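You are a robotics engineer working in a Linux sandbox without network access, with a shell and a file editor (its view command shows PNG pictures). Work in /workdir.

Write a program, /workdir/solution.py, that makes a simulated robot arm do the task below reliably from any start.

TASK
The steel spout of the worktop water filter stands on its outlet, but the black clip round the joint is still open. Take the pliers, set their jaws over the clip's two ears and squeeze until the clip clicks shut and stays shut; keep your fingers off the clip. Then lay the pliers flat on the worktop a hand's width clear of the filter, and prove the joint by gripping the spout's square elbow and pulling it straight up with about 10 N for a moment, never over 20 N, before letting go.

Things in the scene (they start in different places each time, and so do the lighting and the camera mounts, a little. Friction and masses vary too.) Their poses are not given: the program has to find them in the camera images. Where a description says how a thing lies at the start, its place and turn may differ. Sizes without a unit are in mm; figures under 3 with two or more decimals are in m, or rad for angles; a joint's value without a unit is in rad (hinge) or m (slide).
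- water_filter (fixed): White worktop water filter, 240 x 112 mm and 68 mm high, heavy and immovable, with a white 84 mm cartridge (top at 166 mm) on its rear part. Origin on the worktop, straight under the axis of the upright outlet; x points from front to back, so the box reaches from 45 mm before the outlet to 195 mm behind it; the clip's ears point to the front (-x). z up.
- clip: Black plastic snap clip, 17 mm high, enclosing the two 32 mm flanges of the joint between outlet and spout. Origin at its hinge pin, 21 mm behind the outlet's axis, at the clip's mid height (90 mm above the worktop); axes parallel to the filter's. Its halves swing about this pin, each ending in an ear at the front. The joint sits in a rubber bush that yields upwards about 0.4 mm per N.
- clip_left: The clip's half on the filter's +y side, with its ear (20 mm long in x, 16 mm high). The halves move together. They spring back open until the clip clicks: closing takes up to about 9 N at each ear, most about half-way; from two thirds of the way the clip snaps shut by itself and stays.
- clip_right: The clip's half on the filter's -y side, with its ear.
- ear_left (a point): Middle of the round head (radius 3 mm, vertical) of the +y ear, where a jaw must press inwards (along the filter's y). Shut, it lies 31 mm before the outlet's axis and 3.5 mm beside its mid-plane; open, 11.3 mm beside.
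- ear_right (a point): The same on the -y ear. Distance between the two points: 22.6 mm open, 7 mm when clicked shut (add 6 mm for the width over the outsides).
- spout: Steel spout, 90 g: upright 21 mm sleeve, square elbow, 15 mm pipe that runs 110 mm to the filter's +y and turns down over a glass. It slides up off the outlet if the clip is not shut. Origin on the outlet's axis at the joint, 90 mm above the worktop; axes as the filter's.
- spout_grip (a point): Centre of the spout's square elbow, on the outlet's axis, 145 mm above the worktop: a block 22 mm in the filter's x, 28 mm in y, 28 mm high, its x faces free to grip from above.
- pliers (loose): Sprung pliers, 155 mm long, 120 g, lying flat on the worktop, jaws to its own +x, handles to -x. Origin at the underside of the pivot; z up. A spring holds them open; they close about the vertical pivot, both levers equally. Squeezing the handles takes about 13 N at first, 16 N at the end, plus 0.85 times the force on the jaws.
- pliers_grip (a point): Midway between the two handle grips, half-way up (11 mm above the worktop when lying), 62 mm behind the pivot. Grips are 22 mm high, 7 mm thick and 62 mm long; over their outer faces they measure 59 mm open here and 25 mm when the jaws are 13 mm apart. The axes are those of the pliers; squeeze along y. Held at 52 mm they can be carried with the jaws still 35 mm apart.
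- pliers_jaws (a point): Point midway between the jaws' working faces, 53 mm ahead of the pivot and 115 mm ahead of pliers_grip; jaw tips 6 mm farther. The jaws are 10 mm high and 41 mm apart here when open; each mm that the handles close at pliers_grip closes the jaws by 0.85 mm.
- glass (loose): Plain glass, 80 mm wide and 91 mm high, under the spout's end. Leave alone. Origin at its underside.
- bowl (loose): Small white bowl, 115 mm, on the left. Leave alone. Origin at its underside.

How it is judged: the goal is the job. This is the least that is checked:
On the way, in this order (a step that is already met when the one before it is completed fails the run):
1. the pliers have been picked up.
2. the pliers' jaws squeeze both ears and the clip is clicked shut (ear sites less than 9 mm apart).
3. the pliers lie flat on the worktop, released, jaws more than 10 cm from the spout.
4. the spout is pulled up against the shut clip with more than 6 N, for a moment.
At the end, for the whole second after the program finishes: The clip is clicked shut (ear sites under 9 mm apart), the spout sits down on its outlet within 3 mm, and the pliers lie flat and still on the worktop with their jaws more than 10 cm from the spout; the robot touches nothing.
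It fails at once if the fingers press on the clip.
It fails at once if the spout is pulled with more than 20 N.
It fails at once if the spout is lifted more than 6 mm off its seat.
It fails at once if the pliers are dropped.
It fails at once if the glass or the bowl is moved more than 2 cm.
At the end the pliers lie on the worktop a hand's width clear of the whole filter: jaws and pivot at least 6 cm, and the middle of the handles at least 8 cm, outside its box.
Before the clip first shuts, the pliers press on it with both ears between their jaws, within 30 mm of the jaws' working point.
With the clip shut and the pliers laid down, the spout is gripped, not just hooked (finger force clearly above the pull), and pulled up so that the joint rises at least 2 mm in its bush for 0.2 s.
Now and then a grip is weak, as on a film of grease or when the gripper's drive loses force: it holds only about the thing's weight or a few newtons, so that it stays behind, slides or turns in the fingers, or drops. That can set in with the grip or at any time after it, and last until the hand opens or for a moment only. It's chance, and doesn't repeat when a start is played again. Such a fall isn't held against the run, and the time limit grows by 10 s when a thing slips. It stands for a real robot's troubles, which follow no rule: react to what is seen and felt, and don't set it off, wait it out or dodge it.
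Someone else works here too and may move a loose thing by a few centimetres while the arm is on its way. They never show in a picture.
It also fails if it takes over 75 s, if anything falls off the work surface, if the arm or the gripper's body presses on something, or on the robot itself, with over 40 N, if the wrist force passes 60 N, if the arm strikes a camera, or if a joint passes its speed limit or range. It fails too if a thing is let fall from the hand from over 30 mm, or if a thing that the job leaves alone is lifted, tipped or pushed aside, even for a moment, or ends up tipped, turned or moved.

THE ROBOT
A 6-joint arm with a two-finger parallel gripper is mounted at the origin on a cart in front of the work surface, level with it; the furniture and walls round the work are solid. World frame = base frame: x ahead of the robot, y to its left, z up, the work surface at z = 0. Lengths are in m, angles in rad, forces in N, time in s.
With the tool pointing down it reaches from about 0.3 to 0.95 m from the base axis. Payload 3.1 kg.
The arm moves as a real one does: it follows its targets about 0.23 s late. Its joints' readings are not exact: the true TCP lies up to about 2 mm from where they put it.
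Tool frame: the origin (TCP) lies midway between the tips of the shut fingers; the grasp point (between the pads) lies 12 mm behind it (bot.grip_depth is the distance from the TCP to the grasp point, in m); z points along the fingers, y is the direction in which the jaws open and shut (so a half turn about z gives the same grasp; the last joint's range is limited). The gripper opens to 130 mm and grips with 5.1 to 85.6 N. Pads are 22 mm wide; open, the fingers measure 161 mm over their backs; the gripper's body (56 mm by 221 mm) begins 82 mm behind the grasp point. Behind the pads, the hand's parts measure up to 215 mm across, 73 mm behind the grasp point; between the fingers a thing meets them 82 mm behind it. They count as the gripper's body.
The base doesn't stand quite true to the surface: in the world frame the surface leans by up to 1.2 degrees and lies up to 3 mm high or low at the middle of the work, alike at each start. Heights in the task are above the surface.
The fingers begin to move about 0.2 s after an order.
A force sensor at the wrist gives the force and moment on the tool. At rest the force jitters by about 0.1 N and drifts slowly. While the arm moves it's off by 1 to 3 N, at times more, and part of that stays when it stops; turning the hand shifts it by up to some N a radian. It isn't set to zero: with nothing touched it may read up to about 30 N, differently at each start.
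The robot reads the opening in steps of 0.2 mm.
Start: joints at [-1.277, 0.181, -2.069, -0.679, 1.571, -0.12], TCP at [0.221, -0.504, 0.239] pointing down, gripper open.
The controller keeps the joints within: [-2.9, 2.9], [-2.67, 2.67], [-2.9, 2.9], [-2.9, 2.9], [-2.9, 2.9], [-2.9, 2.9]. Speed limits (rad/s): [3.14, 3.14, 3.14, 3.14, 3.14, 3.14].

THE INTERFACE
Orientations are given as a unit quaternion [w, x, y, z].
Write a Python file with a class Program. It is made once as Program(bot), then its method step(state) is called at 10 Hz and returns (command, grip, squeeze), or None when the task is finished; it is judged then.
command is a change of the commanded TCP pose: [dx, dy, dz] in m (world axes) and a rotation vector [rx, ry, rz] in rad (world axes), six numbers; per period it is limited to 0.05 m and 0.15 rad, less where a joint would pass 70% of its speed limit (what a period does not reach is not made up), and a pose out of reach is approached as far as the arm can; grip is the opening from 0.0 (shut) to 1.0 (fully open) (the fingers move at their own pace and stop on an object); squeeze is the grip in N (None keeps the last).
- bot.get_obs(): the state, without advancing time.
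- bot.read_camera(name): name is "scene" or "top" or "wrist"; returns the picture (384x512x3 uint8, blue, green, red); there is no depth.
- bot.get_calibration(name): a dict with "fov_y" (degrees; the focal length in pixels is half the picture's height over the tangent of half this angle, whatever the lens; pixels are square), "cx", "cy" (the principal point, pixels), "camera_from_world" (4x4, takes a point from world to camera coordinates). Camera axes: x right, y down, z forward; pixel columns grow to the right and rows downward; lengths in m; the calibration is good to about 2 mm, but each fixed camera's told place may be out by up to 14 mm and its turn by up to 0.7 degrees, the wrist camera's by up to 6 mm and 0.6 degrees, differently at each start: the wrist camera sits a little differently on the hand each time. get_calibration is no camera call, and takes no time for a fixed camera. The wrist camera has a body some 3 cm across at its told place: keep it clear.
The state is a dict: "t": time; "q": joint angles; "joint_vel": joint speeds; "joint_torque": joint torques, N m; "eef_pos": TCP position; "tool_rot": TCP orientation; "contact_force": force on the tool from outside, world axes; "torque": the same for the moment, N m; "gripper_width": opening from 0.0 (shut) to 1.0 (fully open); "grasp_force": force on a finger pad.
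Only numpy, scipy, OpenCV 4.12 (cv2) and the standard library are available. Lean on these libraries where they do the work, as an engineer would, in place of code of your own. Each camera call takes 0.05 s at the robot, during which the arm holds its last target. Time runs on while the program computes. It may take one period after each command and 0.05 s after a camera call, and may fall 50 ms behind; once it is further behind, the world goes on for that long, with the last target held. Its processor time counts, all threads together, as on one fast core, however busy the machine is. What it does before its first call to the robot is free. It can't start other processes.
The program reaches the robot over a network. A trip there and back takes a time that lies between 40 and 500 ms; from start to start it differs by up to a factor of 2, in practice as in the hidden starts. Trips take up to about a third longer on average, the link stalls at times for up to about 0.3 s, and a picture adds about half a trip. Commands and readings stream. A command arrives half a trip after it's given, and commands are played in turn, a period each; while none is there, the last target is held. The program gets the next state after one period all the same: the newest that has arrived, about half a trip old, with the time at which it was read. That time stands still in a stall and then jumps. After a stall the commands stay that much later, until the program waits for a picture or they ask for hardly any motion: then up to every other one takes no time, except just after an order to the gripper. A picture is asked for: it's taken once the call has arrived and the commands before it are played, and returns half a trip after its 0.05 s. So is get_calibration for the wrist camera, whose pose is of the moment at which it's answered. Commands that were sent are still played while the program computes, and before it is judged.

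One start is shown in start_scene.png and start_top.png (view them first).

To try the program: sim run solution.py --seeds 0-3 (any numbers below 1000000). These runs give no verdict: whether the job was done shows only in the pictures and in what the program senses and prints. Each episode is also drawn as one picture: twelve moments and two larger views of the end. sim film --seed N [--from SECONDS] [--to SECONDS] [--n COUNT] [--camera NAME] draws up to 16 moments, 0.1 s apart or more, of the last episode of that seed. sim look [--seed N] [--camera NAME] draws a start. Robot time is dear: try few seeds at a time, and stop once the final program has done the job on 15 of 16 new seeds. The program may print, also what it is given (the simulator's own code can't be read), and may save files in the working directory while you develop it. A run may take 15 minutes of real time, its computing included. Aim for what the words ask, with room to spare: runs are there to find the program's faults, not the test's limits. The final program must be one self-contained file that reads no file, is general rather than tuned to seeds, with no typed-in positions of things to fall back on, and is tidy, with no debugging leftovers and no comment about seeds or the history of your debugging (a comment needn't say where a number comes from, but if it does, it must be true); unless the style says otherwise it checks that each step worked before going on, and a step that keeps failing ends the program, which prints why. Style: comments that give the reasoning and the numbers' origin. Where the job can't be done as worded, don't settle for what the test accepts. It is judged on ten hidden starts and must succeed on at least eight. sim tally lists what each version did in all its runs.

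```bash
cd /workdir; ls -la; sim --help; nproc; python3 -c "import cv2,scipy;print(scipy.__version__)"
```

View /workdir/start_scene.png

View /workdir/start_top.png

```text
total 560
drwxr-xr-x  3 agent agent   4096 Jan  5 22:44 .
drwxr-xr-x 23 root  root    4096 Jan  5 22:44 ..
drwxr-xr-x  2 agent agent   4096 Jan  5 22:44 pics
-rw-r--r--  1 agent agent 271728 Jan  1  1970 start_scene.png
-rw-r--r--  1 agent agent 282689 Jan  1  1970 start_top.png
usage: sim [-h] {run,look,film,tally} ...

positional arguments:
  {run,look,film,tally}

options:
  -h, --help            show this help message and exit
4
1.16.1
```

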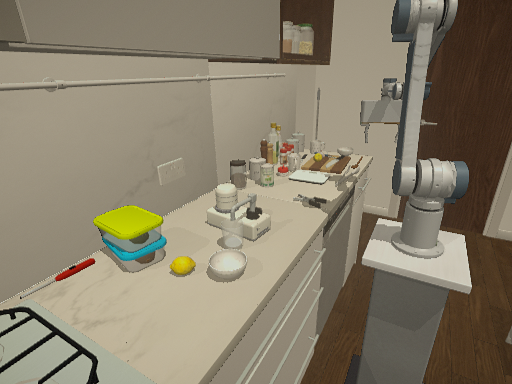

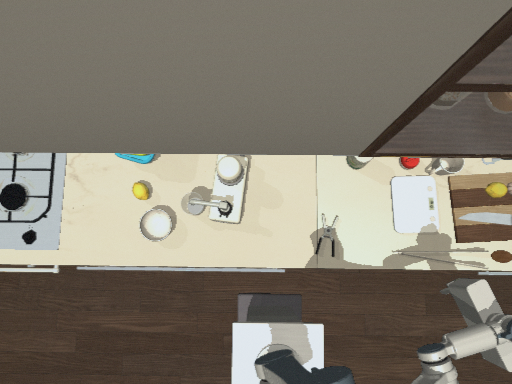

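```bash
cd /workdir; ls -la . pics; for c in run look film tally; do sim $c --help; done; sim tally
```

```text
.:
total 560
drwxr-xr-x  3 agent agent   4096 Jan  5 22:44 .
drwxr-xr-x 23 root  root    4096 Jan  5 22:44 ..
drwxr-xr-x  2 agent agent   4096 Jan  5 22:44 pics
-rw-r--r--  1 agent agent 271728 Jan  1  1970 start_scene.png
-rw-r--r--  1 agent agent 282689 Jan  1  1970 start_top.png

pics:
total 8
drwxr-xr-x 2 agent agent 4096 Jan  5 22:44 .
drwxr-xr-x 3 agent agent 4096 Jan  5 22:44 ..
usage: sim run [-h] [--seeds SEEDS] [--film] program

positional arguments:
  program

options:
  -h, --help     show this help message and exit
  --seeds SEEDS
  --film
usage: sim look [-h] [--seed SEED] [--camera CAMERA]

options:
  -h, --help       show this help message and exit
  --seed SEED
  --camera CAMERA
usage: sim film [-h] [--seed SEED] [--from START] [--to STOP] [--n N]
                [--camera CAMERA]

options:
  -h, --help       show this help message and exit
  --seed SEED
  --from START
  --to STOP
  --n N
  --camera CAMERA
usage: sim tally [-h] [program]

positional arguments:
  program

options:
  -h, --help  show this help message and exit
no runs yet
```

```bash
cd /workdir; for s in 0 1 2 3 4 5; do sim look --seed $s --camera top; done; sim look --seed 0 --camera wrist; sim look --seed 0; ls pics
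```

```text
picture: /workdir/pics/look_1.png
picture: /workdir/pics/look_2.png
picture: /workdir/pics/look_3.png
picture: /workdir/pics/look_4.png
picture: /workdir/pics/look_5.png
picture: /workdir/pics/look_6.png
picture: /workdir/pics/look_7.png
picture: /workdir/pics/look_8.png
look_1.png
look_2.png
look_3.png
look_4.png
look_5.png
look_6.png
look_7.png
look_8.png
```

```bash
cd /workdir; python3 -c "
import cv2,numpy as np
I=[cv2.imread(f'pics/look_{i}.png') for i in range(1,9)]
print([i.shape for i in I])
s=I[0].shape[1]//512
C=[cv2.resize(i[130*s:290*s,100*s:420*s],(960,480),interpolation=cv2.INTER_CUBIC) for i in I[:6]]
cv2.imwrite('pics/m.png',np.vstack([np.hstack(C[i:i+2]) for i in (0,2,4)]))
"
```

View /workdir/pics/m.png

View /workdir/pics/look_7.png

```text
[(384, 512, 3), (384, 512, 3), (384, 512, 3), (384, 512, 3), (384, 512, 3), (384, 512, 3), (384, 512, 3), (384, 512, 3)]
```

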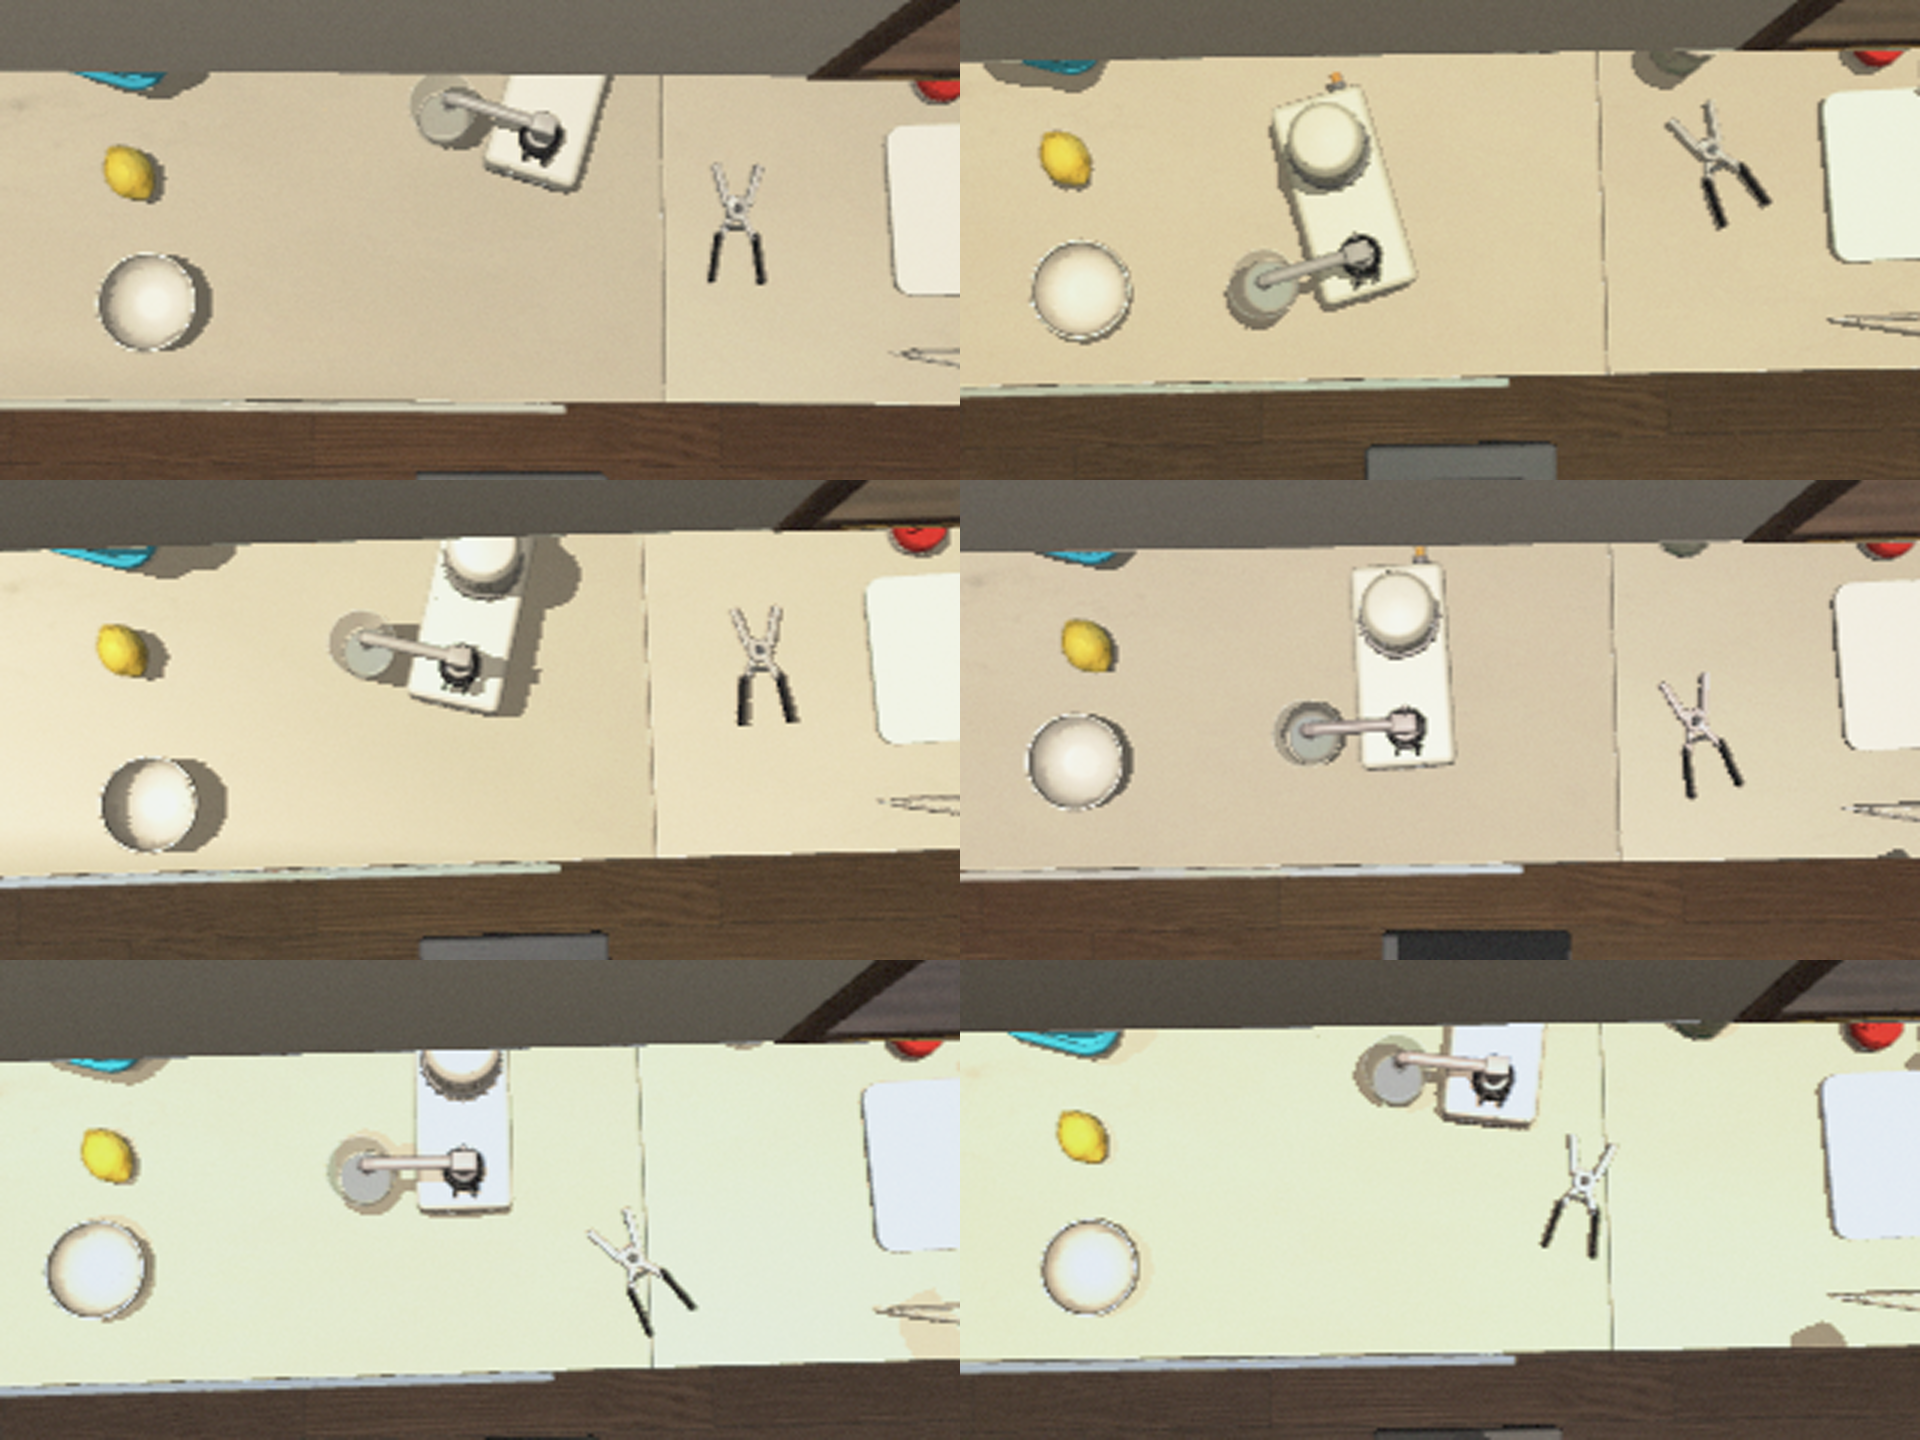

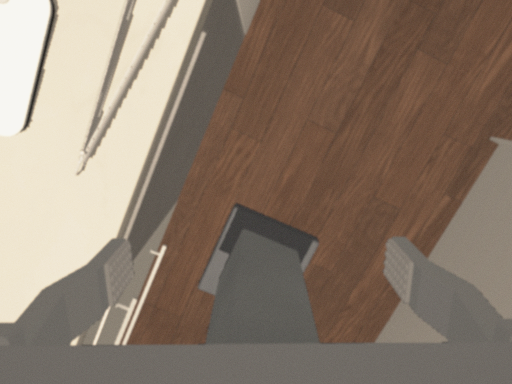

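```bash
cd /workdir; mkdir -p dev; cat > dev/p0.py <<'E'
import numpy as np,cv2,pickle
np.set_printoptions(precision=4,suppress=True)
class Program:
    def __init__(s,bot):
        s.b=bot
    def step(s,st):
        print(st)
        for n in ('scene','top','wrist'):
            c=s.b.get_calibration(n);print(n,c,'\n',np.linalg.inv(c['camera_from_world']),s.b.get_obs()['t'])
            s.b.read_camera(n);print(s.b.get_obs()['t'])
        print(s.b.grip_depth)
        return None
E
sim run dev/p0.py --seeds 0
```

```text
seed 0: ran (1.79 s)
  peaks (forces smoothed over 0.04 s; joint_speed as a share of its limit): {'wrist_N': 0.32, 'joint_speed': 0.0}
  printed:
    {'t': 0.0, 'q': array([-1.2756,  0.1848, -2.0735, -0.6769,  1.5708, -0.1201]), 'joint_vel': array([ 0.0003,  0.0024, -0.0035,  0.0024, -0.0006, -0.0002]), 'joint_torque': array([ -0.0603, -21.55  ,  14.7591,  -4.3995,   0.2686,   0.0116]), 'eef_pos': array([ 0.2212, -0.5008,  0.2339]), 'tool_rot': array([-0.0034,  0.8377, -0.5461, -0.0041]), 'contact_force': array([ 2.5638,  4.7525, -7.9493]), 'torque': array([ 0.1465, -0.0119,  0.0407]), 'grasp_force': 0.0, 'gripper_width': 1.000230096640589}
    scene {'fov_y': 66.62535558591793, 'cx': 257.47940816956185, 'cy': 195.700038445059, 'camera_from_world': array([[-0.8841, -0.4665, -0.0257,  0.5009],
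           [-0.1719,  0.376 , -0.9105,  0.1554],
           [ 0.4344, -0.8006, -0.4126,  1.0162],
           [ 0.    ,  0.    ,  0.    ,  1.    ]])} 
     [[-0.8841 -0.1719  0.4344  0.0281]
     [-0.4665  0.376  -0.8006  0.9888]
     [-0.0257 -0.9105 -0.4126  0.5736]
     [ 0.      0.      0.      1.    ]] 0.0
    0.1083
    top {'fov_y': 52.25280999908162, 'cx': 251.21367528481233, 'cy': 199.56092559725874, 'camera_from_world': array([[-0.0031, -0.9999, -0.0138,  0.1129],
           [-0.9945,  0.0045, -0.1045,  0.5743],
           [ 0.1046,  0.0134, -0.9944,  1.366 ],
           [ 0.    ,  0.    ,  0.    ,  1.    ]])} 
     [[-0.0031 -0.9945  0.1046  0.4286]
     [-0.9999  0.0045  0.0134  0.092 ]
     [-0.0138 -0.1045 -0.9944  1.42  ]
     [ 0.      0.      0.      1.    ]] 0.1083
    0.2583
    wrist {'fov_y': 54.99783265938381, 'cx': 259.3270242763023, 'cy': 192.21376845000958, 'camera_from_world': array([[-0.915 , -0.4034, -0.0026, -0.0025],
           [-0.3877,  0.8775,  0.2822,  0.4902],
           [-0.1115,  0.2593, -0.9594,  0.5732],
           [ 0.    ,  0.    ,  0.    ,  1.    ]])} 
     [[-0.915  -0.3877 -0.1115  0.2517]
     [-0.4034  0.8775  0.2593 -0.5798]
     [-0.0026  0.2822 -0.9594  0.4116]
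     [ 0.      0.      0.      1.    ]] 0.3167
    0.4583
    0.0115
1 run
```

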